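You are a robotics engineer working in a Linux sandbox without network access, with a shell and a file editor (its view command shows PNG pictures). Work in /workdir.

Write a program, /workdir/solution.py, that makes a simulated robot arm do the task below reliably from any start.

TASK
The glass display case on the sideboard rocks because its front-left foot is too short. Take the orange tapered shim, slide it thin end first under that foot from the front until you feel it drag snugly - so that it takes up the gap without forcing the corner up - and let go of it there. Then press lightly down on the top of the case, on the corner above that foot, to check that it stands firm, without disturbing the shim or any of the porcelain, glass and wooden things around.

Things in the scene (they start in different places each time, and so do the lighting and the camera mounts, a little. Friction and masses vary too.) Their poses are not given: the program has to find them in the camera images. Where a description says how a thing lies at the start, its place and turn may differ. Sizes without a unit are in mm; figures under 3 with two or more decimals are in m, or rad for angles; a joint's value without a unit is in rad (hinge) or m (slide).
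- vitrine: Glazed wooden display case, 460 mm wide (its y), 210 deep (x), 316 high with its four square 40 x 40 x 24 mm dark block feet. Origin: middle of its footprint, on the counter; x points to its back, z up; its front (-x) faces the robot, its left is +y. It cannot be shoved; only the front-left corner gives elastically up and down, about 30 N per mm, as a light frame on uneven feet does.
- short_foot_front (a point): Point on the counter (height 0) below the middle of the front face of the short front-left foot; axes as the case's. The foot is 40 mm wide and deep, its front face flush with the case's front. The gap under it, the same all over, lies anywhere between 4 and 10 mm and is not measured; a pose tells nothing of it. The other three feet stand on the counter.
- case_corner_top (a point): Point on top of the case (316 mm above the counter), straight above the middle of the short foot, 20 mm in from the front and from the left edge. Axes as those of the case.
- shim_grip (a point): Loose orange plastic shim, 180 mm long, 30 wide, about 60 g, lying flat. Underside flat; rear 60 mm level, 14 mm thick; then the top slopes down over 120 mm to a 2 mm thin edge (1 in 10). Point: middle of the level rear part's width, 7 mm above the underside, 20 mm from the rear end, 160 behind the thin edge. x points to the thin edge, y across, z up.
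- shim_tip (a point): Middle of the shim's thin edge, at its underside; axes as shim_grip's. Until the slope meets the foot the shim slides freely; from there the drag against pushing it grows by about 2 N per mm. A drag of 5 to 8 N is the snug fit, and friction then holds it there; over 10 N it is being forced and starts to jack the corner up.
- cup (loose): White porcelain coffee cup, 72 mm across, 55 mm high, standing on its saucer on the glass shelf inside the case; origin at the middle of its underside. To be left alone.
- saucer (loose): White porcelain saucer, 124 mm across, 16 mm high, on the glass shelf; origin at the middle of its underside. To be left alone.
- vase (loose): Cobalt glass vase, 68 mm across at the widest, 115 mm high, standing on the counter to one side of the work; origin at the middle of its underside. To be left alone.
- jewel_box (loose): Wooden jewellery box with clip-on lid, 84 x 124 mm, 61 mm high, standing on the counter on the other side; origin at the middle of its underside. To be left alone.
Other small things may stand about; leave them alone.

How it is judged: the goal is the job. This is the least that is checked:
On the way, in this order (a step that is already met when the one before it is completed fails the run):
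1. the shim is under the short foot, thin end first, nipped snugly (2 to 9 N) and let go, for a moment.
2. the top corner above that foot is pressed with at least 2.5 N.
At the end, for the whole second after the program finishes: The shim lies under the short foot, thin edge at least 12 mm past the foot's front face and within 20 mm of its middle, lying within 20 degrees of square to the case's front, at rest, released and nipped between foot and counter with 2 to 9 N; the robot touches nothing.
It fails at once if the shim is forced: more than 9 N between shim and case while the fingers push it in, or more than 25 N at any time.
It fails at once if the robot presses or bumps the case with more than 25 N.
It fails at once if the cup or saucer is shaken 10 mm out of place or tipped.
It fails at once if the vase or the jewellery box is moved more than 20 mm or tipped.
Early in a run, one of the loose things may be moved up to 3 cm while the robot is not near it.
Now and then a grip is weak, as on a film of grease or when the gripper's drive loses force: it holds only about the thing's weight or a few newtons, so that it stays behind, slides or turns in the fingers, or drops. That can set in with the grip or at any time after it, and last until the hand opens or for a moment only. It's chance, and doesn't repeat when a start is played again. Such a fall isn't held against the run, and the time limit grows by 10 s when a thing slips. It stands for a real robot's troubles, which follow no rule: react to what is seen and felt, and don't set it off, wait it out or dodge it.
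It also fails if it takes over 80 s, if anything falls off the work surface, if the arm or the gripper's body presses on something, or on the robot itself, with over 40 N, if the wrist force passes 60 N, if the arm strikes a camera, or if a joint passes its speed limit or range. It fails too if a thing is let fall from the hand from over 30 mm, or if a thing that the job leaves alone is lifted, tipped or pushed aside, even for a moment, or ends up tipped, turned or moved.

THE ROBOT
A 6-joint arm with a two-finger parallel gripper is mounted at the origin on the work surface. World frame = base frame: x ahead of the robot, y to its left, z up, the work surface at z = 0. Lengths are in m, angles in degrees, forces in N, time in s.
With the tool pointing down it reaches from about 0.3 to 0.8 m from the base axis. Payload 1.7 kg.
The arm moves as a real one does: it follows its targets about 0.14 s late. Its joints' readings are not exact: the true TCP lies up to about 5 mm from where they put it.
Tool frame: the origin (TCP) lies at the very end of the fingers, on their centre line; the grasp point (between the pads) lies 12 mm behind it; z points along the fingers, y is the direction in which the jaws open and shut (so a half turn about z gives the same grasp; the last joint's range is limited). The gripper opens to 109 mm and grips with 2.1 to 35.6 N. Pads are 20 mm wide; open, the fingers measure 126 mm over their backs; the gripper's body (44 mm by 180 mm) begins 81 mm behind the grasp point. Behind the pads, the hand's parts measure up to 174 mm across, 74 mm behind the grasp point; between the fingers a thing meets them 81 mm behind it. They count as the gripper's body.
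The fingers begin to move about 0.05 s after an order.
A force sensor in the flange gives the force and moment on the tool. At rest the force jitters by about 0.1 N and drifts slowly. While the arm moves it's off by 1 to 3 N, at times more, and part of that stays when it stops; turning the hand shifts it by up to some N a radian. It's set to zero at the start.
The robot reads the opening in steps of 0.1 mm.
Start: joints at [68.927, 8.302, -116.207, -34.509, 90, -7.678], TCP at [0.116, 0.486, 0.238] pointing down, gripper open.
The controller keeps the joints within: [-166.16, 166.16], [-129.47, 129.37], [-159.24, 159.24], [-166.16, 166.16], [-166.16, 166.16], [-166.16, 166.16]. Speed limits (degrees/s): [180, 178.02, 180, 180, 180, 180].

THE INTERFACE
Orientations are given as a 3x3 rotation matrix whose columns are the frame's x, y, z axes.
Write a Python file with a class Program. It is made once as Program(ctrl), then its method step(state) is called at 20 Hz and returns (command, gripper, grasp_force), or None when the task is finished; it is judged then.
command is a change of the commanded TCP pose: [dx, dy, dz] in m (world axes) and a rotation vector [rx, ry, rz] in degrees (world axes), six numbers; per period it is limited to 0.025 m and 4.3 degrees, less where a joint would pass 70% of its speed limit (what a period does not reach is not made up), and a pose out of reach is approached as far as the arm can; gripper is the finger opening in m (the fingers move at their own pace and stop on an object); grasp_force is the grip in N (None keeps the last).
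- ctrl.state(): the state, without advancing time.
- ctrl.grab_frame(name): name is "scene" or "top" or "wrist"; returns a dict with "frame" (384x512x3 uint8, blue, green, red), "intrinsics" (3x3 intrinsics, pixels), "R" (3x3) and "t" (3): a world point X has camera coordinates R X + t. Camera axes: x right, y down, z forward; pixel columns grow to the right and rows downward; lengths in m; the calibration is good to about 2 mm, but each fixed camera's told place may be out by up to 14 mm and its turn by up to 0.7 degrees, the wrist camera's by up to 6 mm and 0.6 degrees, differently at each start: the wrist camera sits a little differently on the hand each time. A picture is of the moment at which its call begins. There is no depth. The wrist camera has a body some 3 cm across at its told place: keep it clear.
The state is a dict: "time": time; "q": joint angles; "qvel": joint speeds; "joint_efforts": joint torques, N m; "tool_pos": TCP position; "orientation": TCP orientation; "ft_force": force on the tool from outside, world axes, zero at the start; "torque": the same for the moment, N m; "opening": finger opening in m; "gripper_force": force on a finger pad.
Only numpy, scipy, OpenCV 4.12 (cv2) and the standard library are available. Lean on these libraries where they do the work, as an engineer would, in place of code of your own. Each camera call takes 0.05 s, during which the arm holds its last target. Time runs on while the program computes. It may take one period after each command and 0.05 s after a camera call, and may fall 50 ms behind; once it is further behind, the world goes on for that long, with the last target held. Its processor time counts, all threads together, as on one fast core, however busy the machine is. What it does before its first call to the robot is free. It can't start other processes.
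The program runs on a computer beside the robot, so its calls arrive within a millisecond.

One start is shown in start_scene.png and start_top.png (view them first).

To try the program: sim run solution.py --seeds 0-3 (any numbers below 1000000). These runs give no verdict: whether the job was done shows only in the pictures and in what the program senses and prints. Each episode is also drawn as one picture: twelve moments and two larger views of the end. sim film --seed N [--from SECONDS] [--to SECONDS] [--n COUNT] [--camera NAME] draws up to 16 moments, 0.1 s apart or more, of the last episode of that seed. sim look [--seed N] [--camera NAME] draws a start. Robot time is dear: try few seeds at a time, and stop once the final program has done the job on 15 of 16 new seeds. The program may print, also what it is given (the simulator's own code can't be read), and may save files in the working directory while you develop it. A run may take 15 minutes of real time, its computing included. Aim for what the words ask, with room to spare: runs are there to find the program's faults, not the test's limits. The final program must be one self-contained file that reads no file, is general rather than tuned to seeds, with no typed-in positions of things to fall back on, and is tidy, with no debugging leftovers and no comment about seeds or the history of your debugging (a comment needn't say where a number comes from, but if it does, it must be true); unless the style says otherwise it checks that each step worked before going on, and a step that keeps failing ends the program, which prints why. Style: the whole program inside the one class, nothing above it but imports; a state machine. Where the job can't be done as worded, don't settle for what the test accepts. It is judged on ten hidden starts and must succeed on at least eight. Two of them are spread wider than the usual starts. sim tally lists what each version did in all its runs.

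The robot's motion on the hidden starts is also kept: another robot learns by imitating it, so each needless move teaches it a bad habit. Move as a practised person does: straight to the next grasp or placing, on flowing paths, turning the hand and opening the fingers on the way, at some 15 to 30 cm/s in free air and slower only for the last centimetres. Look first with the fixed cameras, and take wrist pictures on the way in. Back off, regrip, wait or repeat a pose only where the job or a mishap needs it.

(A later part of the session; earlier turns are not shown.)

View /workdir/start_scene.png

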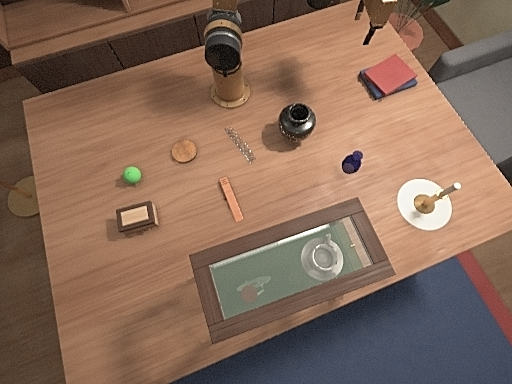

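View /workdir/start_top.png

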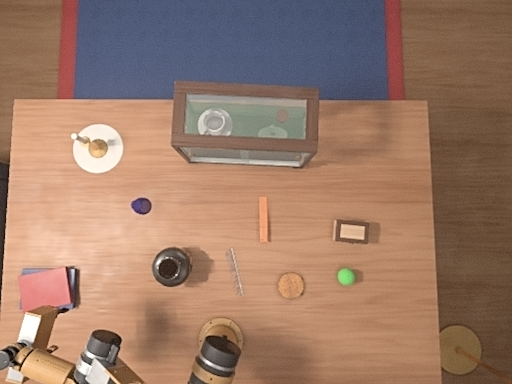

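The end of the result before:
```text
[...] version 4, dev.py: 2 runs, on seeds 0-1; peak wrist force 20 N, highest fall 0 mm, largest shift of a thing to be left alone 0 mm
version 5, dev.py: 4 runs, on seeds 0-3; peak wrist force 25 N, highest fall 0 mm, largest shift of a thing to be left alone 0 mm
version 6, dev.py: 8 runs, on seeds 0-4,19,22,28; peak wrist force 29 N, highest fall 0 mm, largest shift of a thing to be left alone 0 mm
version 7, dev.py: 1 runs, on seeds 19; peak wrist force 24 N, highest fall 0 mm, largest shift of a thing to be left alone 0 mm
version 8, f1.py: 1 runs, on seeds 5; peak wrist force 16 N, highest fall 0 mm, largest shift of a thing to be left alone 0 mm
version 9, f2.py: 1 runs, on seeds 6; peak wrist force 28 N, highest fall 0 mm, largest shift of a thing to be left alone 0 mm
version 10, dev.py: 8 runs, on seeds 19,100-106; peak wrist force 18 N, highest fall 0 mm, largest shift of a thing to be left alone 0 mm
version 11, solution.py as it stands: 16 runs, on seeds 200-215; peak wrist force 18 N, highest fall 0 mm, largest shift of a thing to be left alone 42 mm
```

```bash
cd /workdir && cat -n solution.py | sed -n 1,340p
```

```bash
cd /workdir && cat -n solution.py | sed -n 340,700p; cat devtail.py; ls data pics; sim tally
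```

```text
     1	import cv2
     2	import numpy as np
     3	from scipy.interpolate import BSpline
     4	from scipy.spatial.transform import Rotation
     5	
     6	
     7	class Program:
     8	    """Wedges the shim under the display case's short foot, then presses on that corner.
     9	
    10	    A state machine; self.state is the method that runs each period:
    11	        survey > approach > grip > carry > set_down > slide > snug > release > rise > press > leave
    12	    After a slip: reopen > (search >) approach. To get the shim from under the foot: withdraw > carry.
    13	
    14	    Units are m, rad, N and s. A flat pose is (x, y, yaw): the case's is that of the middle of
    15	    the short foot's front face, the shim's that of the middle of its thin edge. A hand pose is
    16	    (x, y, z, yaw, lean), where lean points the fingers forward.
    17	    """
    18	
    19	    PERIOD = 0.05
    20	    ARM_LAG = 0.14
    21	    WRIST_BEHIND, WRIST_ABOVE = 0.23, 0.20   # the wrist's pitch joint, from the fingertips
    22	    SHOULDER_HEIGHT, JOINT_SPEED = 0.27, 1.6
    23	
    24	    # The case, in its own frame.
    25	    CASE_SIZE, WINDOW_SIZE = (0.21, 0.46), (0.13, 0.38)
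    26	    CASE_MIDDLE = (0.105, -0.21)
    27	    CASE_LEFT, CASE_RIGHT, CASE_TOP = 0.02, -0.44, 0.316
    28	    RAIL_EDGE = (0.003, 0.038)   # x and z of the line where the front rail meets the glass
    29	    POST_WIDTH = 0.018
    30	    CORNER = (0.02, 0.0, 0.0)
    31	
    32	    # The shim, in its own frame. Three dark ribs cross the top of its thick end.
    33	    SHIM_SIZE, SHIM_TOP = (0.18, 0.03), 0.014
    34	    SHIM_PROFILE = ((0, 0), (0, 0.002), (-0.12, 0.014), (-0.18, 0.014), (-0.18, 0))
    35	    RIBS_AT, RIB_PITCH, RIB_SIZE = -0.162, 0.008, (0.002, 0.024)
    36	
    37	    # A grip far back and a slight lean keep the wrist camera off the case.
    38	    GRIP_AT, GRIP_HEIGHT, LEAN = 0.168, 0.003, np.radians(8.5)
    39	    CAMERA_CLEARANCE = 0.02
    40	    OPEN, RELEASED, GRIP_FORCE = 0.056, 0.046, 20.0
    41	    TRAVEL_HEIGHT, LIFT, STANDOFF = 0.24, 0.007, 0.018
    42	    MIN_DEPTH = 0.010
    43	
    44	    SPEED, ACCEL = 0.28, 0.7
    45	    ENTRY_SPEED, SLIDE_SPEED, TOUCH_SPEED = 0.016, 0.012, 0.010
    46	    REST_FORCE, FIRST_DRAG, SNUG_DRAG, PRESS_FORCE = 2.5, 1.0, 5.3, 6.0
    47	    USUAL_FRICTION, WEIGHT_DRAG = 0.58, 0.3   # of the shim on the counter, until measured
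    48	    UPRIGHT_STIFFNESS = 15000.0               # of the arm bearing on the counter
    49	    MAX_MISHAPS = 6
    50	
    51	    def __init__(self, ctrl):
    52	        self.ctrl = ctrl
    53	        self.state, self.ticks = self.survey, 0
    54	        self.now, self.dt = None, self.PERIOD
    55	        self.opening = self.OPEN
    56	        self.forces = []
    57	        self.last_picture = -np.inf
    58	        self.case_views = []
    59	        self.friction = self.USUAL_FRICTION
    60	        self.entered = False
    61	        self.mishaps = 0
    62	
    63	    def step(self, state):
    64	        if self.now is None:
    65	            self.hand, self.target = self.hand_pose(state), self.hand_pose(state)
    66	            self.sent = np.array(state["tool_pos"]), np.array(state["orientation"])
    67	        else:
    68	            self.dt = np.clip(state["time"] - self.now["time"], self.PERIOD, 1.5 * self.PERIOD)
    69	        self.now, self.last_hand, self.hand = state, self.hand, self.hand_pose(state)
    70	        self.forces.append(np.array(state["ft_force"]))
    71	        self.ticks += 1
    72	        self.state()
    73	        if self.state is None:
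    74	            return None
    75	        position, rotation = self.target[:3].copy(), self.hand_rotation(*self.target[3:])
    76	        turn = Rotation.from_matrix(rotation @ self.sent[1].T).as_rotvec(degrees=True)
    77	        command = np.r_[position - self.sent[0], turn]
    78	        self.sent = position, rotation
    79	        return command, self.opening, self.GRIP_FORCE
    80	
    81	    def enter(self, state):
    82	        self.state, self.ticks = state, 0
    83	
    84	    def stop(self, message):
    85	        print(message)
    86	        self.state = None
    87	
    88	    def retry(self, reason, state):
    89	        """Go on with state after a mishap, or give up if there have been too many."""
    90	        self.mishaps += 1
    91	        if self.mishaps > self.MAX_MISHAPS:
    92	            self.stop(f"Giving up: {reason}.")
    93	        else:
    94	            print(f"Trying again: {reason}.")
    95	            self.enter(state)
    96	
    97	    # ------------------------------------------------------------------ states
    98	
    99	    def survey(self):
   100	        """Find the case, the shim and the bulky clutter with the fixed cameras."""
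   101	        top, scene = self.ctrl.grab_frame("top"), self.ctrl.grab_frame("scene")
   102	        sightings = self.find_case(top), self.find_case(scene)
   103	        best, score = max(sightings, key=lambda sighting: sighting[1])
   104	        if score < 0.5:
   105	            return self.retry("the fixed cameras do not show the case", self.survey)
   106	        cases = [case for case, _ in sightings if np.linalg.norm(case[:2] - best[:2]) < 0.05]
   107	        self.case = np.mean(cases, axis=0)
   108	        in_front = self.compose(self.case, (-0.15, self.CASE_MIDDLE[1], 0))
   109	        self.shim = self.find_shim(top, in_front, 0.48, np.radians(88))
   110	        if self.shim is None:
   111	            return self.retry("the top camera does not show the shim", self.survey)
   112	        self.clutter = self.find_clutter(top, cases[0])
   113	        self.shim_seen = False
   114	        self.set_route(self.approach_route())
   115	        self.enter(self.approach)
   116	
   117	    def approach(self):
   118	        """Sweep past the foot and down round the shim's thick end, looking at both on the way."""
   119	        if self.hand[2] > 0.03:
   120	            self.opening = self.OPEN
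   121	        if self.hand[2] < 0.09 and not (self.shim_seen and self.case_views):
   122	            return self.retry("the wrist camera has not seen the foot and the shim's thick end", self.search)
   123	        if self.follow_route():
   124	            return self.enter(self.grip)
   125	        close = self.case_views or np.linalg.norm(self.hand[:2] - self.case[:2]) < 0.27
   126	        if close and self.hand[2] > 0.06 and self.picture_due(0.35):
   127	            view = self.take_picture()
   128	            self.see_case(view)
   129	            self.see_shim(view, 0.06, np.radians(20))
   130	            last = min(len(self.route) - 1, 2)
   131	            self.route_goal[-last:] = self.approach_route()[-last:]
   132	
   133	    def grip(self):
   134	        """Close on the shim, and check that it sits where it should between the fingers."""
   135	        if self.ticks <= 3:
   136	            self.zero_force()
   137	            return
   138	        self.opening = 0.0
   139	        if self.ticks < 20 and (not self.fingers_on_shim() or self.now["gripper_force"] < 1):
   140	            return
   141	        self.rest_height = self.hand[2]
   142	        self.held = self.gripped = np.array([self.GRIP_AT, 0.0, 0.0])
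   143	        if not self.track_held_shim():
   144	            return self.retry("the fingers missed the shim", self.reopen)
   145	        self.gripped = self.held
   146	        self.free_samples, self.free_drag = [], self.WEIGHT_DRAG
   147	        depth, side, skew = self.relative(self.case, self.shim)
   148	        side_at_face = abs(side - depth * np.tan(skew))
   149	        if self.entered and depth > 0.005 and side_at_face < 0.008 and abs(skew) < np.radians(16):
   150	            self.enter(self.snug)
   151	        elif depth > -0.005 and min(side_at_face, abs(side)) < 0.045:
   152	            self.enter(self.withdraw)
   153	        else:
   154	            self.start_carry()
   155	
   156	    def withdraw(self):
   157	        """Draw the shim out flat along the counter: lifting it would pry at the foot."""
   158	        if self.ticks == 1:
   159	            self.creep_from, self.entered = self.depth(), False
   160	        back, up = self.feel()
   161	        if up < -0.5:
   162	            self.dip(0.002 * self.PERIOD)
   163	        else:
   164	            self.advance(-np.clip(4 * (self.creep_from - self.depth()), 0.004, 0.05) * self.PERIOD)
   165	            self.bear_on_counter()
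   166	        if back < -25:
   167	            self.retry("the shim is jammed under the foot", self.reopen)
   168	        elif self.picture_due(0.4) and (not self.track_held_shim() or self.slip() > 0.003):
   169	            self.retry("the shim slid in the fingers", self.reopen)
   170	        elif self.depth() < -0.005:
   171	            self.start_carry()
   172	
   173	    def carry(self):
   174	        """Carry the shim low over the counter to just in front of the foot."""
   175	        if not self.fingers_on_shim() or self.now["gripper_force"] < 0.3 * self.GRIP_FORCE:
   176	            return self.retry("the grip gave way", self.reopen)
   177	        if self.follow_route():
   178	            return self.enter(self.set_down)
   179	        if self.picture_due(0.5):
   180	            if not self.track_held_shim() or self.slip() > 0.008:
   181	                return self.retry("the shim slipped on the way", self.reopen)
   182	            self.route_goal[-2:] = self.carry_route()[-2:]
   183	
   184	    def set_down(self):
   185	        """Glide into the gap, thin edge on the counter first, until the shim lies flat."""
   186	        if self.ticks <= 5:
   187	            self.zero_force()
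   188	            self.free_samples, self.free_drag = [], self.WEIGHT_DRAG
   189	        else:
   190	            self.learn_free_sliding()
   191	            if self.feel()[1] > 0.8 * self.REST_FORCE or self.depth() > self.MIN_DEPTH:
   192	                return self.check_landing()
   193	            if self.drag() > 2 * self.FIRST_DRAG and self.depth() > -0.006:
   194	                return self.retry("the thin edge has missed the gap", self.withdraw)
   195	        self.dip(0.0023 * self.PERIOD)
   196	        self.advance(self.ENTRY_SPEED * self.PERIOD)
   197	
   198	    def slide(self):
   199	        """Slide the shim in along the counter until its slope meets the foot."""
   200	        self.learn_free_sliding()
   201	        if self.depth() > 0.005 and self.drag() > self.FIRST_DRAG:
   202	            self.advance(-0.8 * self.ARM_LAG * self.SLIDE_SPEED)   # the target runs ahead of the arm
   203	            self.enter(self.snug)
   204	        elif self.depth() > -0.006 and self.drag() > 3 * self.FIRST_DRAG:
   205	            self.retry("the thin edge has missed the gap", self.withdraw)
   206	        else:
   207	            self.push(self.SLIDE_SPEED)
   208	
   209	    def snug(self):
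   210	        """Creep on until the drag is that of a snug fit."""
   211	        drag = self.drag()
   212	        if self.ticks == 1:
   213	            self.creep_from = self.depth()
   214	        if drag > self.SNUG_DRAG and self.feel()[1] > 1.0:
   215	            if self.depth() < self.MIN_DEPTH:
   216	                return self.retry("the shim is tight before it is well under the foot", self.withdraw)
   217	            self.fit = f"{1000 * self.depth():.0f} mm in at a drag of {drag:.1f} N"
   218	            self.enter(self.release)
   219	        elif drag > self.SNUG_DRAG:
   220	            self.dip(0.001 * self.PERIOD)
   221	        elif drag < 0.6 * self.FIRST_DRAG and self.depth() > self.creep_from + 0.002:
   222	            self.enter(self.slide)
   223	        elif self.ticks > 200:
   224	            self.retry("the drag does not build up", self.reopen)
   225	        else:
   226	            self.push(np.clip(0.0007 * (self.SNUG_DRAG + 0.7 - drag), 0.0007, 0.003))
   227	
   228	    def release(self):
   229	        """Let go, and check that the shim has stayed where it was."""
   230	        if self.ticks == 1:
   231	            if not self.track_held_shim() or self.slip() > 0.0015:
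   232	                return self.retry("the shim slid in the fingers", self.reopen)
   233	            self.opening = self.RELEASED
   234	        elif self.now["opening"] > self.RELEASED - 0.005:
   235	            shim = self.find_ribs(self.take_picture(), self.shim, 0.0, 0.012)
   236	            if shim is None or self.relative(self.shim, shim)[0] < -0.001:
   237	                return self.retry("the shim moved as it was let go", self.reopen)
   238	            self.set_route(self.corner_route(), self.TOUCH_SPEED)
   239	            self.enter(self.rise)
   240	        elif self.ticks > 40:
   241	            self.stop("Giving up: the fingers do not open.")
   242	
   243	    def rise(self):
   244	        """Go up and over to the corner, shutting the fingers on the way."""
   245	        if self.hand[2] > 0.06:
   246	            self.opening = 0.0
   247	        if self.follow_route():
   248	            self.enter(self.press)
   249	
   250	    def press(self):
   251	        """Come down on the corner and bear on it lightly for a moment."""
   252	        if self.ticks <= 4:
   253	            self.zero_force()
   254	            self.touched_at, self.pressed = None, 0
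   255	        load = self.forces[-1][2] - self.zero[2]
   256	        if self.touched_at is None and load < 2.5:
   257	            self.target[2] -= self.TOUCH_SPEED * self.PERIOD
   258	            if self.hand[2] < self.CASE_TOP - 0.012:
   259	                self.finish("Giving up: the fingers did not meet the top of the case.")
   260	            return
   261	        if self.touched_at is None:
   262	            self.touched_at = self.hand[2]
   263	            self.target[2] += 0.6 * self.ARM_LAG * self.TOUCH_SPEED
   264	        self.dip(0.0002 * self.PERIOD * (self.PRESS_FORCE - load))
   265	        self.pressed += load > 0.7 * self.PRESS_FORCE
   266	        if self.touched_at - self.hand[2] > 0.002 or self.ticks > 120:
   267	            self.finish("The corner does not stand firm under a light press.")
   268	        elif self.pressed >= 8:
   269	            self.finish(f"Done: shim {self.fit}, corner firm under {load:.1f} N.")
   270	
   271	    def leave(self):
   272	        """Lift clear of the case and end."""
   273	        self.follow_route()
   274	        if self.hand[2] > self.target[2] - 0.003 and self.progress == len(self.basis) - 1:
   275	            self.stop(self.outcome)
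   276	
   277	    def reopen(self):
   278	        """Let the shim lie, and go for it again at once if it is in sight."""
   279	        self.opening = max(self.opening, self.OPEN)
   280	        if self.now["gripper_force"] > 1:
   281	            self.opening = np.clip(self.now["opening"] + 0.02, self.opening, 0.1)
   282	        if self.ticks < 8:
   283	            return
   284	        if not self.see_shim(self.take_picture(), 0.06, np.radians(24)):
   285	            return self.enter(self.search)
   286	        route = self.approach_route()
   287	        ahead, side, yaw = self.relative(self.flat(self.hand), self.grasp())
   288	        if abs(ahead) < 0.03 and abs(side) < 0.008 and abs(yaw) < np.radians(8):
   289	            self.set_route(route[-1:])
   290	        else:
   291	            self.set_route([self.target + (0, 0, 0.06, 0, 0), *route[-2:]])
   292	        self.enter(self.approach)
   293	
   294	    def search(self):
   295	        """Rise for a wider view of the shim."""
   296	        if self.ticks == 1:
   297	            self.set_route([np.r_[self.target[:2], 0.17, self.target[3], self.LEAN]])
   298	        if not self.follow_route() or self.hand[2] < self.target[2] - 0.02:
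   299	            return
   300	        if not self.see_shim(self.take_picture(), 0.16, np.radians(72)):
   301	            return self.retry("the wrist camera does not show the shim's thick end", self.search)
   302	        self.set_route(self.approach_route()[-2 if self.case_views else 0:])
   303	        self.enter(self.approach)
   304	
   305	    def check_landing(self):
   306	        """Slide on if the shim has landed still well placed in the fingers."""
   307	        sagged = self.hand[2] > self.rest_height + 0.004
   308	        still_to_sink = 0.0 if self.feel()[1] > 0.6 * self.REST_FORCE else 0.0005
   309	        self.rest_height = self.hand[2] - still_to_sink
   310	        if sagged or not self.track_held_shim() or abs(self.held[0] - self.GRIP_AT) > 0.005:
   311	            return self.retry("the shim has shifted in the fingers", self.reopen)
   312	        self.gripped, self.entered = self.held, True
   313	        self.enter(self.slide)
   314	
   315	    def start_carry(self):
   316	        self.skew, self.lying = self.choose_skew(), self.target.copy()
   317	        self.set_route(self.carry_route())
   318	        self.enter(self.carry)
   319	
   320	    def finish(self, outcome):
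   321	        self.outcome = outcome
   322	        self.set_route([self.target + (0, 0, 0.035, 0, 0)])
   323	        self.enter(self.leave)
   324	
   325	    # ------------------------------------------------------------------ sliding by feel
   326	
   327	    def zero_force(self):
   328	        self.zero = np.median(self.forces[-4:], axis=0)
   329	
   330	    def feel(self):
   331	        """The forces that push the hand back and up."""
   332	        force = np.mean(self.forces[-2:], axis=0) - self.zero
   333	        return -force[:2] @ self.heading(), force[2]
   334	
   335	    def drag(self):
   336	        """The drag of the nip alone: what is felt, less that of sliding on the counter."""
   337	        back, up = self.feel()
   338	        return back - self.friction * up - self.free_drag
   339	
   340	    def learn_free_sliding(self):
```

```text
   340	    def learn_free_sliding(self):
   341	        """Fit the counter's friction and the sensor's offset to all but the newest samples."""
   342	        if (self.hand - self.last_hand)[:2] @ self.heading() > 0.003 * self.PERIOD:
   343	            self.free_samples.append(self.feel())
   344	        if len(self.free_samples) > 6:
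   345	            back, up = np.transpose(self.free_samples[:-4])
   346	            spread, prior_weight = up - up.mean(), 25.0
   347	            self.friction = (spread @ back + prior_weight * self.USUAL_FRICTION) / (spread @ spread + prior_weight)
   348	            self.free_drag = np.median((back - self.friction * up)[-20:])
   349	
   350	    def push(self, speed):
   351	        """Push the shim on for one period, minding the camera's clearance and watching for slip."""
   352	        camera = self.hand[:3] + self.hand_rotation(*self.hand[3:]) @ self.camera_mount
   353	        if self.relative(self.case, camera)[0] > -self.CAMERA_CLEARANCE:
   354	            return self.retry("the shim is in as far as it can go and is not snug", self.withdraw)
   355	        self.advance(speed * self.PERIOD)
   356	        self.bear_on_counter()
   357	        if self.picture_due(0.4) and (not self.track_held_shim() or self.slip() > 0.0015):
   358	            self.retry("the shim slid in the fingers", self.reopen)
   359	
   360	    def bear_on_counter(self):
   361	        """Keep the shim flat on the counter under a light load."""
   362	        load = self.feel()[1]
   363	        if load > 0.6 * self.REST_FORCE:
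   364	            self.rest_height = self.hand[2]
   365	        too_high = max(self.hand[2] - self.rest_height, 0) + (self.REST_FORCE - load) / self.UPRIGHT_STIFFNESS
   366	        self.dip(2.7 * self.PERIOD * too_high)
   367	
   368	    def advance(self, distance):
   369	        self.target[:2] += distance * self.heading()
   370	
   371	    def dip(self, drop):
   372	        """Lower the fingertips with the wrist's pitch joint alone; the shoulder sticks in small moves."""
   373	        angle = drop / self.WRIST_BEHIND
   374	        self.advance(-angle * self.WRIST_ABOVE)
   375	        self.target[[2, 4]] -= drop, angle
   376	
   377	    # ------------------------------------------------------------------ routes
   378	
   379	    def grasp(self):
   380	        return self.compose(self.shim, (-self.GRIP_AT, 0, 0))
   381	
   382	    def approach_route(self):
   383	        grasp = self.grasp()
   384	        back, side, _ = self.relative(self.case, grasp)
   385	        view = self.compose(self.case, (-0.18, 0.10, 0))
   386	        above = self.compose(self.case, (np.clip(back, -0.19, -0.15), side, 0))
   387	        return np.array([[*view[:2], self.TRAVEL_HEIGHT, view[2], 1.3 * self.LEAN],
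   388	                         [*above[:2], self.TRAVEL_HEIGHT - 0.03, grasp[2], 1.3 * self.LEAN],
   389	                         [*grasp[:2], 0.07, grasp[2], self.LEAN],
   390	                         [*grasp[:2], self.GRIP_HEIGHT, grasp[2], self.LEAN]])
   391	
   392	    def carry_route(self):
   393	        """Draw the thin edge clear of the case, then bring it round to the foot.
   394	
   395	        The shim travels nose up and ends nose down. That leaves the shoulder joint turning
   396	        the way it must for the slide, so it does not stick and jump as the shim enters the gap.
   397	        """
   398	        start = self.relative(self.case, self.shim)
   399	        clear = self.compose(start, (-max(start[0] + self.STANDOFF, 0) / max(np.cos(start[2]), 0.5), 0, 0))
   400	        entry = self.compose((0, 0, self.skew), (-self.STANDOFF, 0, 0))
   401	        height, level = self.lying[[2, 4]]
   402	        up, down = level + np.radians(2.2), level - np.radians(0.8)
   403	        last_lift = min(0.003 + 2 * self.slip(), self.LIFT)
   404	        route = []
   405	        for tip, lift, lean in ((clear, self.LIFT, level), (0.85 * clear + 0.15 * entry, self.LIFT, up),
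   406	                                (entry, self.LIFT, up), (entry, last_lift, down)):
   407	            x, y, yaw = self.hand_for(self.compose(self.case, tip))
   408	            route.append([x, y, height + lift, yaw, lean])
   409	        return np.array(route)
   410	
   411	    def corner_route(self):
   412	        # The held shim was truly centred, so its seen offset is the wrist camera's own error.
   413	        corner = self.compose(self.case, np.subtract(self.CORNER, (0, self.held[1], 0)))
   414	        places = ((self.target, 0.15), (self.target, self.CASE_TOP + 0.055),
   415	                  (corner, self.CASE_TOP + 0.055), (corner, self.CASE_TOP + 0.005))
   416	        return [[*place[:2], z, *self.target[3:]] for place, z in places]
   417	
   418	    def choose_skew(self):
   419	        """The least angle off square at which the gripper's body has room beside the clutter."""
   420	        skews = np.radians([0, 3, -3, 6, -6, 9, -9, 12, -12])
   421	        body_middle, body_half_size, ample = (-0.013, 0, 0), (0.025, 0.09), 0.025
   422	        room = np.full(len(skews), ample)
   423	        for i, skew in enumerate(skews):
   424	            for depth in (-self.STANDOFF, 0.03, 0.08):
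   425	                body = self.compose(self.hand_for(self.compose((0, 0, skew), (depth, 0, 0))), body_middle)
   426	                outside = np.abs((self.clutter - body[:2]) @ self.turn(body[2])) - body_half_size
   427	                gaps = np.linalg.norm(np.maximum(outside, 0), axis=1) + np.minimum(outside.max(axis=1), 0)
   428	                room[i] = gaps.min(initial=room[i])
   429	        return skews[np.argmax(room)]
   430	
   431	    def hand_for(self, tip):
   432	        """The flat pose of the hand that puts the held shim's thin edge at tip."""
   433	        return self.compose(tip, self.relative(self.held, (0, 0, 0)))
   434	
   435	    def set_route(self, points, end_speed=0.0):
   436	        """Start along a spline from the present target, with points as its control points."""
   437	        self.route = np.vstack([self.target, points])
   438	        self.route_goal = self.route.copy()
   439	        degree = min(2, len(points))
   440	        knots = np.r_[[0] * degree, np.linspace(0, 1, len(self.route) - degree + 1), [1] * degree]
   441	        self.basis = BSpline.design_matrix(np.linspace(0, 1, 241), knots, degree).toarray()
   442	        self.progress, self.speed, self.end_speed = 0.0, 0.0, end_speed
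   443	
   444	    def follow_route(self):
   445	        """Go on for one period, easing the control points towards route_goal. True at the end."""
   446	        self.route += 0.3 * (self.route_goal - self.route)
   447	        path = self.basis @ self.route
   448	        chords = np.diff(path, axis=0) * (1, 1, 1, 0.15, 0.15)
   449	        lengths = np.linalg.norm(chords, axis=1) + 1e-9
   450	        bends = np.linalg.norm(np.diff(chords / lengths[:, None], axis=0), axis=1) / lengths[1:]
   451	        squared_limit = np.r_[np.inf, self.ACCEL / (bends + 1e-6), self.end_speed ** 2]
   452	        along, index = np.r_[0, np.cumsum(lengths)], np.arange(len(path))
   453	        here = np.interp(self.progress, index, along)
   454	        ahead = along >= here
   455	        braking = 1.5 * self.ACCEL * np.maximum(along[ahead] - here - self.speed * self.dt, 0)
   456	        allowed = max(np.sqrt(np.min(squared_limit[ahead] + braking)), 0.02)
   457	        self.speed = min(self.SPEED, self.speed + self.ACCEL * self.dt, allowed)
   458	        # The nearer the wrist is to the shoulder, the faster the joints turn for the same step.
   459	        lever = np.hypot(np.hypot(*self.target[:2]) - self.WRIST_BEHIND,
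   460	                         self.target[2] + self.WRIST_ABOVE - self.SHOULDER_HEIGHT)
   461	        stride = min(self.speed * self.dt, self.JOINT_SPEED * lever * self.PERIOD)
   462	        self.progress = np.interp(here + stride, along, index)
   463	        self.target = np.array([np.interp(self.progress, index, column) for column in path.T])
   464	        return self.progress == index[-1]
   465	
   466	    # ------------------------------------------------------------------ wrist camera
   467	
   468	    def picture_due(self, interval):
   469	        return self.now["time"] - self.last_picture >= interval - 1e-3
   470	
   471	    def take_picture(self):
   472	        self.last_picture = self.now["time"]
   473	        view = self.ctrl.grab_frame("wrist")
   474	        view["eye"] = -np.transpose(view["R"]) @ view["t"]
   475	        self.camera_mount = (view["eye"] - self.hand[:3]) @ np.array(self.now["orientation"])
   476	        return view
   477	
   478	    def see_case(self, view):
   479	        """Refine the case's pose from its left front post and the top of its front rail."""
   480	        x, z = self.RAIL_EDGE
   481	        inner_y = self.CASE_LEFT - self.POST_WIDTH
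   482	        outer = self.edge((0, self.CASE_LEFT, 0.02), (0, self.CASE_LEFT, 0.2), 24, (0, 1, 0))
   483	        inner = self.edge((x, inner_y, 0.045), (x, inner_y, 0.2), 20, (0, -1, 0))
   484	        rail = self.edge((x, 0, z), (x, self.CASE_RIGHT + 0.02, z), 32, (0, 0, 1))
   485	        if not self.in_picture(self.project(view, self.case, outer[0][:7]), 15).all():
   486	            return
   487	        blue = np.log(view["frame"][..., 0].astype(np.float32) + 10)
   488	        pose, support = self.fit_edges(view, blue / 0.2, self.case, (outer, inner, rail), 0.036, (0, -0.1))
   489	        post_support = support[:2].mean()
   490	        if post_support > 0.25 and support[2] > 0.35:
   491	            # Sharp pictures from straight in front of the foot count most.
   492	            side = self.relative(self.case, view["eye"])[1]
   493	            self.case_views.append((pose, post_support ** 2 / (0.05 ** 2 + side ** 2)))
   494	            poses, weights = zip(*self.case_views)
   495	            self.case = np.average(poses, axis=0, weights=weights)
   496	
   497	    def see_shim(self, view, reach, swing):
   498	        """Find the lying shim near where it was: its place by the ribs, its turn by its sides."""
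   499	        middle = self.compose(self.shim, (-self.SHIM_SIZE[0] / 2, 0, 0))
   500	        guesses = self.find_shim(view, middle, 0.11 + reach, swing), self.shim
   501	        found = (self.find_ribs(view, guess, 0.0, 0.04) for guess in guesses if guess is not None)
   502	        pose = next((pose for pose in found if pose is not None), None)
   503	        if pose is None:
   504	            return False
   505	        half = self.SHIM_SIZE[1] / 2
   506	        corners = np.array([(x, y, z) for x, z in self.SHIM_PROFILE for y in (-half, half)])
   507	        hull = corners[cv2.convexHull(self.project(view, pose, corners).astype(np.float32),
   508	                                      returnPoints=False).ravel()]
   509	        sides = [self.edge(a, b, 20, (0, -a[1], 0))
   510	                 for a, b in zip(hull, np.roll(hull, 1, axis=0)) if a[1] == b[1] and a[0] != b[0]]
   511	        fitted, support = self.fit_edges(view, self.redness(view) / 6, pose, sides, 0.002, (self.RIBS_AT, 0))
   512	        if support.mean() < 0.3:
   513	            return False
   514	        ribs = self.compose(pose, (self.RIBS_AT, 0, fitted[2] - pose[2]))
   515	        self.shim, self.shim_seen = self.compose(ribs, (-self.RIBS_AT, 0, 0)), True
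   516	        return True
   517	
   518	    def track_held_shim(self):
   519	        """Update where the shim sits in the hand. False if it is not square between the pads."""
   520	        if not self.fingers_on_shim():
   521	            return False
   522	        hand = self.flat(self.hand)
   523	        shim = self.find_ribs(self.take_picture(), self.compose(hand, self.held),
   524	                              self.hand[2] - self.rest_height, 0.02)
   525	        if shim is not None:
   526	            self.shim, self.held = shim, self.relative(hand, shim)
   527	        return shim is not None
   528	
   529	    def fingers_on_shim(self):
   530	        return abs(self.now["opening"] - self.SHIM_SIZE[1]) < 0.0015
   531	
   532	    def slip(self):
   533	        return abs(self.held[0] - self.gripped[0])
   534	
   535	    def depth(self):
   536	        """How far the held shim's thin edge is past the foot's front face."""
   537	        return self.relative(self.case, self.compose(self.flat(self.hand), self.held))[0]
   538	
   539	    def fit_edges(self, view, image, pose, edges, reach, pivot):
   540	        """Shift a model, and turn it about pivot, until image rises most steeply across its edges.
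   541	
   542	        Returns the pose and, for each edge, the mean rise on a scale of -1 to 1.
   543	        """
   544	        points, tangents, uphill = (np.vstack(part) for part in zip(*edges))
   545	        owner = np.concatenate([np.full(len(edge[0]), i) for i, edge in enumerate(edges)])
   546	        seen = self.in_picture(self.project(view, pose, points), 4)
   547	        if seen.sum() < 10:
   548	            return pose, np.zeros(len(edges))
   549	        points, tangents, uphill, owner = (part[seen] for part in (points - (*pivot, 0), tangents, uphill, owner))
   550	        counts = np.maximum(np.bincount(owner, minlength=len(edges)), 1)
   551	        pose = self.compose(pose, (*pivot, 0))
   552	        pixels = self.project(view, pose, points)
   553	        normals = (self.project(view, pose, points + 1e-3 * tangents) - pixels)[:, ::-1] * (1, -1)
   554	        rising = self.project(view, pose, points + 1e-3 * uphill) - pixels
   555	        normals *= (np.sign(np.sum(normals * rising, axis=1)) / np.linalg.norm(normals, axis=1))[:, None]
   556	        for blur, span, pitch in ((1.6, reach, 0.002), (1.0, 0.002, 0.0004)):
   557	            slope = cv2.merge(np.gradient(cv2.GaussianBlur(image, (0, 0), blur))[::-1])
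   558	            shifts = np.arange(-span, span + pitch / 2, pitch)
   559	            moves = np.stack(np.meshgrid(shifts, shifts, np.arange(-5, 6) * 6 * pitch), axis=-1).reshape(-1, 3)
   560	            pixels = self.project(view, pose, points)
   561	            rates = np.array([self.project(view, self.compose(pose, nudge), points) - pixels
   562	                              for nudge in 1e-4 * np.eye(3)]) / 1e-4
   563	            moved = np.tensordot(np.float32(moves), np.float32(rates), 1) + np.float32(pixels)
   564	            sampled = cv2.remap(slope, moved, None, cv2.INTER_LINEAR) * np.float32(normals)
   565	            rise = np.tanh(blur * (sampled[..., 0] + sampled[..., 1]))
   566	            best = np.argmax(rise @ np.float32(1 / counts[owner]))
   567	            pose = self.compose(pose, moves[best])
   568	        return self.compose(pose, (-pivot[0], -pivot[1], 0)), np.bincount(owner, rise[best], len(edges)) / counts
   569	
   570	    @staticmethod
   571	    def edge(start, end, count, uphill):
   572	        """Points along a model's edge, each with its tangent and the side where the image is higher."""
   573	        tangent = np.subtract(end, start)
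   574	        points = start + np.outer((np.arange(count) + 0.5) / count, tangent)
   575	        return points, np.tile(tangent, (count, 1)), np.tile(uphill, (count, 1))
   576	
   577	    # ------------------------------------------------------------------ searches in plan view
   578	
   579	    def find_case(self, view):
   580	        """Search the arm's reach for the case's top: a grey-green window in a wooden frame."""
   581	        colour = np.log(view["frame"].astype(np.float32) + 8)
   582	        not_wood = np.clip((0.22 - (colour[..., 2] - colour[..., 1])) / 0.14, 0, 1)
   583	        pose, score = self.find_rectangle(view, not_wood, (0.65, 0, 0), 0.6, 0.006, self.CASE_TOP,
   584	                                          self.WINDOW_SIZE, self.CASE_SIZE, np.radians(np.arange(-30, 31, 2)))
   585	        return self.compose(pose, (-self.CASE_MIDDLE[0], -self.CASE_MIDDLE[1], 0)), score
   586	
   587	    def find_shim(self, view, around, radius, swing):
   588	        """Search for an orange bar, taking the end that lies the way around points as the thin one."""
   589	        length, width = self.SHIM_SIZE
   590	        pose, score = self.find_rectangle(view, np.clip(self.redness(view), 30, 100), around, radius, 0.004, 0.01,
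   591	                                          self.SHIM_SIZE, (length + 0.024, width + 0.03),
   592	                                          np.arange(-swing, swing + 1e-6, np.radians(4)))
   593	        return self.compose(pose, (length / 2, 0, 0)) if score > 7 else None
   594	
   595	    def find_ribs(self, view, shim, lift, reach):
   596	        """Shift the shim's pose onto its ribs, if they are seen within reach."""
   597	        cell, half = 0.0003, 46
   598	        x, y = np.meshgrid(*[np.arange(-half, half + 1) * cell] * 2)
   599	        on_rib = np.abs(np.abs(np.abs(x) - self.RIB_PITCH / 2) - self.RIB_PITCH / 2) < self.RIB_SIZE[0] / 2
   600	        pattern = -np.float32(on_rib & (np.abs(y) < self.RIB_SIZE[1] / 2))
   601	        radius = reach + half * cell
   602	        plan = self.plan_view(view, self.brightness(view), self.compose(shim, (self.RIBS_AT, 0, 0)),
   603	                              radius, cell, self.SHIM_TOP + lift)
   604	        plan -= cv2.morphologyEx(plan, cv2.MORPH_CLOSE, np.ones((1, 21), np.uint8))
   605	        match = cv2.matchTemplate(plan, cv2.GaussianBlur(pattern, (0, 0), 1.5), cv2.TM_CCOEFF_NORMED)
   606	        _, score, _, place = cv2.minMaxLoc(match)
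   607	        return self.compose(shim, (*(np.array(place) * cell - reach), 0)) if score > 0.7 else None
   608	
   609	    def find_clutter(self, view, case):
   610	        """Points, in the case's frame, that bulky things cover at the height of the gripper's body."""
   611	        middle, radius, cell = (-0.28, 0, 0), 0.24, 0.004
   612	        plan = self.plan_view(view, self.redness(view), self.compose(case, middle), radius, cell, 0.095)
   613	        disc = cv2.getStructuringElement(cv2.MORPH_ELLIPSE, (7, 7))
   614	        mask = cv2.morphologyEx(np.uint8(plan < 0.48 * np.median(plan)), cv2.MORPH_OPEN, disc)
   615	        return np.argwhere(mask)[:, ::-1] * cell - radius + middle[:2]
   616	
   617	    def find_rectangle(self, view, image, around, radius, cell, height, inner, outer, turns):
   618	        """The pose at which the inner rectangle stands out most from its border, and by how much."""
   619	        plan = self.plan_view(view, image, around, radius, cell, height)
   620	        half = int(np.hypot(*outer) / 2 / cell) + 1
   621	        grid = np.stack(np.meshgrid(*[np.arange(-half, half + 1) * cell] * 2), axis=-1)
   622	        best, pose = -np.inf, None
   623	        for turn in turns:
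   624	            offset = np.abs(grid @ self.turn(turn))
   625	            core, whole = (np.clip((np.array(size) / 2 - offset) / cell + 0.5, 0, 1).prod(axis=-1)
   626	                           for size in (inner, outer))
   627	            kernel = core / core.sum() - (whole - core) / (whole - core).sum()
   628	            _, score, _, place = cv2.minMaxLoc(cv2.matchTemplate(plan, np.float32(kernel), cv2.TM_CCORR))
   629	            if score > best:
   630	                best, pose = score, np.r_[(np.array(place) + half) * cell - radius, turn]
   631	        return self.compose(around, pose), best
   632	
   633	    def plan_view(self, view, image, around, radius, cell, height):
   634	        """Resample image onto a level square at height, centred on and turned with around."""
   635	        size = int(2 * radius / cell) + 1
   636	        square = np.float32([(0, 0), (size, 0), (size, size), (0, size)])
   637	        pixels = self.project(view, around, np.c_[square * cell - radius, np.full(4, height)])
   638	        warp = cv2.getPerspectiveTransform(square, np.float32(pixels))
   639	        return cv2.warpPerspective(image, warp, (size, size), flags=cv2.INTER_LINEAR | cv2.WARP_INVERSE_MAP,
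   640	                                   borderMode=cv2.BORDER_REPLICATE)
   641	
   642	    @staticmethod
   643	    def redness(view):
   644	        return view["frame"][..., 2].astype(np.float32) - view["frame"][..., 1]
   645	
   646	    @staticmethod
   647	    def brightness(view):
   648	        return np.log(cv2.cvtColor(view["frame"], cv2.COLOR_BGR2GRAY).astype(np.float32) + 10)
   649	
   650	    # ------------------------------------------------------------------ geometry
   651	
   652	    def project(self, view, pose, points):
   653	        """The pixels of 3D points that are given in the frame of a flat pose."""
   654	        world = np.c_[points[:, :2] @ self.turn(pose[2]).T + pose[:2], points[:, 2]]
   655	        image = (world @ np.transpose(view["R"]) + view["t"]) @ np.transpose(view["intrinsics"])
   656	        return image[:, :2] / image[:, 2:]
   657	
   658	    @staticmethod
   659	    def in_picture(pixels, margin):
   660	        """Which pixels lie in the part of a wrist picture above the gripper's body."""
   661	        return np.all((pixels > margin) & (pixels < np.array([512, 320]) - margin), axis=1)
   662	
   663	    @staticmethod
   664	    def turn(yaw):
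   665	        return np.array([[np.cos(yaw), -np.sin(yaw)], [np.sin(yaw), np.cos(yaw)]])
   666	
   667	    def compose(self, frame, pose):
   668	        """A flat pose that is given in frame, as seen from outside it."""
   669	        return np.r_[frame[:2] + self.turn(frame[2]) @ pose[:2], frame[2] + pose[2]]
   670	
   671	    def relative(self, frame, pose):
   672	        """A flat pose as seen from frame."""
   673	        return np.r_[np.subtract(pose[:2], frame[:2]) @ self.turn(frame[2]), pose[2] - frame[2]]
   674	
   675	    def heading(self):
   676	        return self.turn(self.hand[3])[:, 0]
   677	
   678	    @staticmethod
   679	    def flat(hand):
   680	        return hand[[0, 1, 3]]
   681	
   682	    @staticmethod
   683	    def hand_pose(state):
   684	        x, y, z = np.array(state["orientation"])[:, 0]
   685	        return np.r_[state["tool_pos"], np.arctan2(y, x), np.arcsin(z)]
   686	
   687	    @staticmethod
   688	    def hand_rotation(yaw, lean):
   689	        return Rotation.from_euler("ZYX", [yaw, -lean, np.pi]).as_matrix()

import pickle, os, time
Base=Program
class Ctl:
    def __init__(s,c,o): s.c=c;s.o=o
    def state(s): return s.c.state()
    def grab_frame(s,n):
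        f=s.c.grab_frame(n); s.o.frames.append(dict(f,name=n,time=s.o.now['time'],state=s.o.state.__name__,hand=s.o.hand.copy(),fits=[])); return f
class Program(Base):
    def __init__(s,c):
        s.frames=[];s.log=[];s.prev=None
        Base.__init__(s,Ctl(c,s))
    def fit_edges(s,view,image,pose,edges,*a):
        p,sup=Base.fit_edges(s,view,image,pose,edges,*a)
        s.frames[-1]['fits'].append(dict(prior=np.array(pose),pose=p,sup=sup,pts=np.vstack([e[0] for e in edges]),rel=s.relative(s.flat(s.hand),p)))
        return p,sup
    def step(s,st):
        t=time.process_time();name=s.state.__name__
        r=Base.step(s,st)
        s.log.append(dict(st,state=name,target=s.target.copy(),hand=s.hand.copy(),cpu=time.process_time()-t,zero=getattr(s,'zero',np.zeros(3)),depth=s.depth() if getattr(s,'held',None) is not None else np.nan,
            extra=dict({k:getattr(s,k,None) for k in('case','shim','held','skew','friction','free_drag')},drag=s.drag() if name in('slide','snug') or name=='set_down' and s.ticks>1 else 0)))
        if r is None:
            tag='%d'%(1000*abs(s.frames[0]['t'][0])*1000%1e6)
            fn='/workdir/data/run_%d_%s.pkl'%(len(os.listdir('/workdir/data')),tag)
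            pickle.dump((s.log,s.frames),open(fn,'wb'));print(fn)
            seq=[];[seq.append('%s@%.1f'%(l['state'],l['time'])) for i,l in enumerate(s.log) if i==0 or l['state']!=s.log[i-1]['state']]
            print(' '.join(seq))
            L=[l for l in s.log if l['state'] in('slide','snug')]
            if L:
                d=np.array([l['depth'] for l in L])*1e3;g=np.array([l['extra']['drag'] for l in L])
                i=np.r_[0,np.nonzero(g<0.4)[0]][-1];m=np.arange(len(g))>i+1
                k=np.polyfit(d[m],g[m],1)[0] if m.sum()>2 else 0
                print('depth %.1f travel since free %.2f slope %.2f maxdrag %.1f mu %.2f c %.2f skew %.0f held'%(d[-1],d[-1]-d[i],k,g.max(),s.friction,s.free_drag,np.degrees(getattr(s,'skew',0))),(s.held*1e3).round(1),'rel',(s.relative(s.case,s.shim)*[1e3,1e3,57.3]).round(1),'views',len(s.case_views),'foot',s.case.round(3))
                for nm in('withdraw','set_down','slide','snug','press'):
                    F=[np.linalg.norm(l['ft_force']-l['zero']) for l in s.log if l['state']==nm]
                    if F: print(nm,'%.1f'%max(F),end='; ')
                print()
        return r

data:
ex_2117.pkl
run_10_82864.pkl
run_11_112148.pkl
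run_12_111736.pkl
run_13_82864.pkl
run_14_112148.pkl
run_15_128524.pkl
run_16_111736.pkl
run_17_82864.pkl
run_18_112148.pkl
run_19_128524.pkl
run_20_98752.pkl
run_21_114288.pkl
run_22_91399.pkl
run_23_92577.pkl
run_24_114288.pkl
run_25_106859.pkl
run_26_134338.pkl
run_27_114288.pkl
run_28_90672.pkl
run_29_105022.pkl
run_30_101968.pkl
run_31_132832.pkl
run_32_90061.pkl
run_33_121467.pkl
run_34_81453.pkl
run_9_112148.pkl
start_00_1100.pkl
start_01_1097.pkl
start_02_1102.pkl
start_03_1099.pkl
start_04_1381.pkl
start_05_1393.pkl
start_06_1464.pkl
start_07_1510.pkl

pics:
film_10_0.png
film_12_0.png
film_12_1.png
film_16_0.png
film_16_1.png
film_16_2.png
film_16_3.png
film_20_0.png
film_20_1.png
film_20_2.png
film_20_3.png
film_21_4.png
film_22_19.png
film_23_22.png
film_24_28.png
film_25_19.png
film_26_5.png
film_27_6.png
film_28_19.png
film_35_100.png
film_35_101.png
film_35_102.png
film_35_103.png
film_35_104.png
film_35_105.png
film_35_106.png
film_43_200.png
film_43_201.png
film_43_202.png
film_43_203.png
film_43_204.png
film_43_205.png
film_43_206.png
film_43_207.png
film_51_208.png
film_51_209.png
film_51_210.png
film_51_211.png
film_51_212.png
film_51_213.png
film_51_214.png
film_51_215.png
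film_9_0.png
look_1.png
look_10.png
look_11.png
look_12.png
look_13.png
look_14.png
look_15.png
look_16.png
look_17.png
look_18.png
look_19.png
look_2.png
look_20.png
look_21.png
look_22.png
look_23.png
look_24.png
look_3.png
look_4.png
look_5.png
look_6.png
look_7.png
look_8.png
look_9.png
m.png
m_scene.png
m_top.png
p.png
part_0_0.png
part_1_211.png
part_2_215.png
part_3_211.png
z.png
z2.png
version 1, cap.py: 8 runs, on seeds 0-7; peak wrist force 0 N, highest fall 0 mm, largest shift of a thing to be left alone 0 mm
version 2, ex.py: 1 runs, on seeds 0; peak wrist force 1 N, highest fall 0 mm, largest shift of a thing to be left alone 0 mm
version 3, dev.py: 1 runs, on seeds 0; peak wrist force 14 N, highest fall 0 mm, largest shift of a thing to be left alone 0 mm
version 4, dev.py: 2 runs, on seeds 0-1; peak wrist force 20 N, highest fall 0 mm, largest shift of a thing to be left alone 0 mm
version 5, dev.py: 4 runs, on seeds 0-3; peak wrist force 25 N, highest fall 0 mm, largest shift of a thing to be left alone 0 mm
version 6, dev.py: 8 runs, on seeds 0-4,19,22,28; peak wrist force 29 N, highest fall 0 mm, largest shift of a thing to be left alone 0 mm
version 7, dev.py: 1 runs, on seeds 19; peak wrist force 24 N, highest fall 0 mm, largest shift of a thing to be left alone 0 mm
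version 8, f1.py: 1 runs, on seeds 5; peak wrist force 16 N, highest fall 0 mm, largest shift of a thing to be left alone 0 mm
version 9, f2.py: 1 runs, on seeds 6; peak wrist force 28 N, highest fall 0 mm, largest shift of a thing to be left alone 0 mm
version 10, dev.py: 8 runs, on seeds 19,100-106; peak wrist force 18 N, highest fall 0 mm, largest shift of a thing to be left alone 0 mm
version 11, solution.py as it stands: 16 runs, on seeds 200-215; peak wrist force 18 N, highest fall 0 mm, largest shift of a thing to be left alone 42 mm
```

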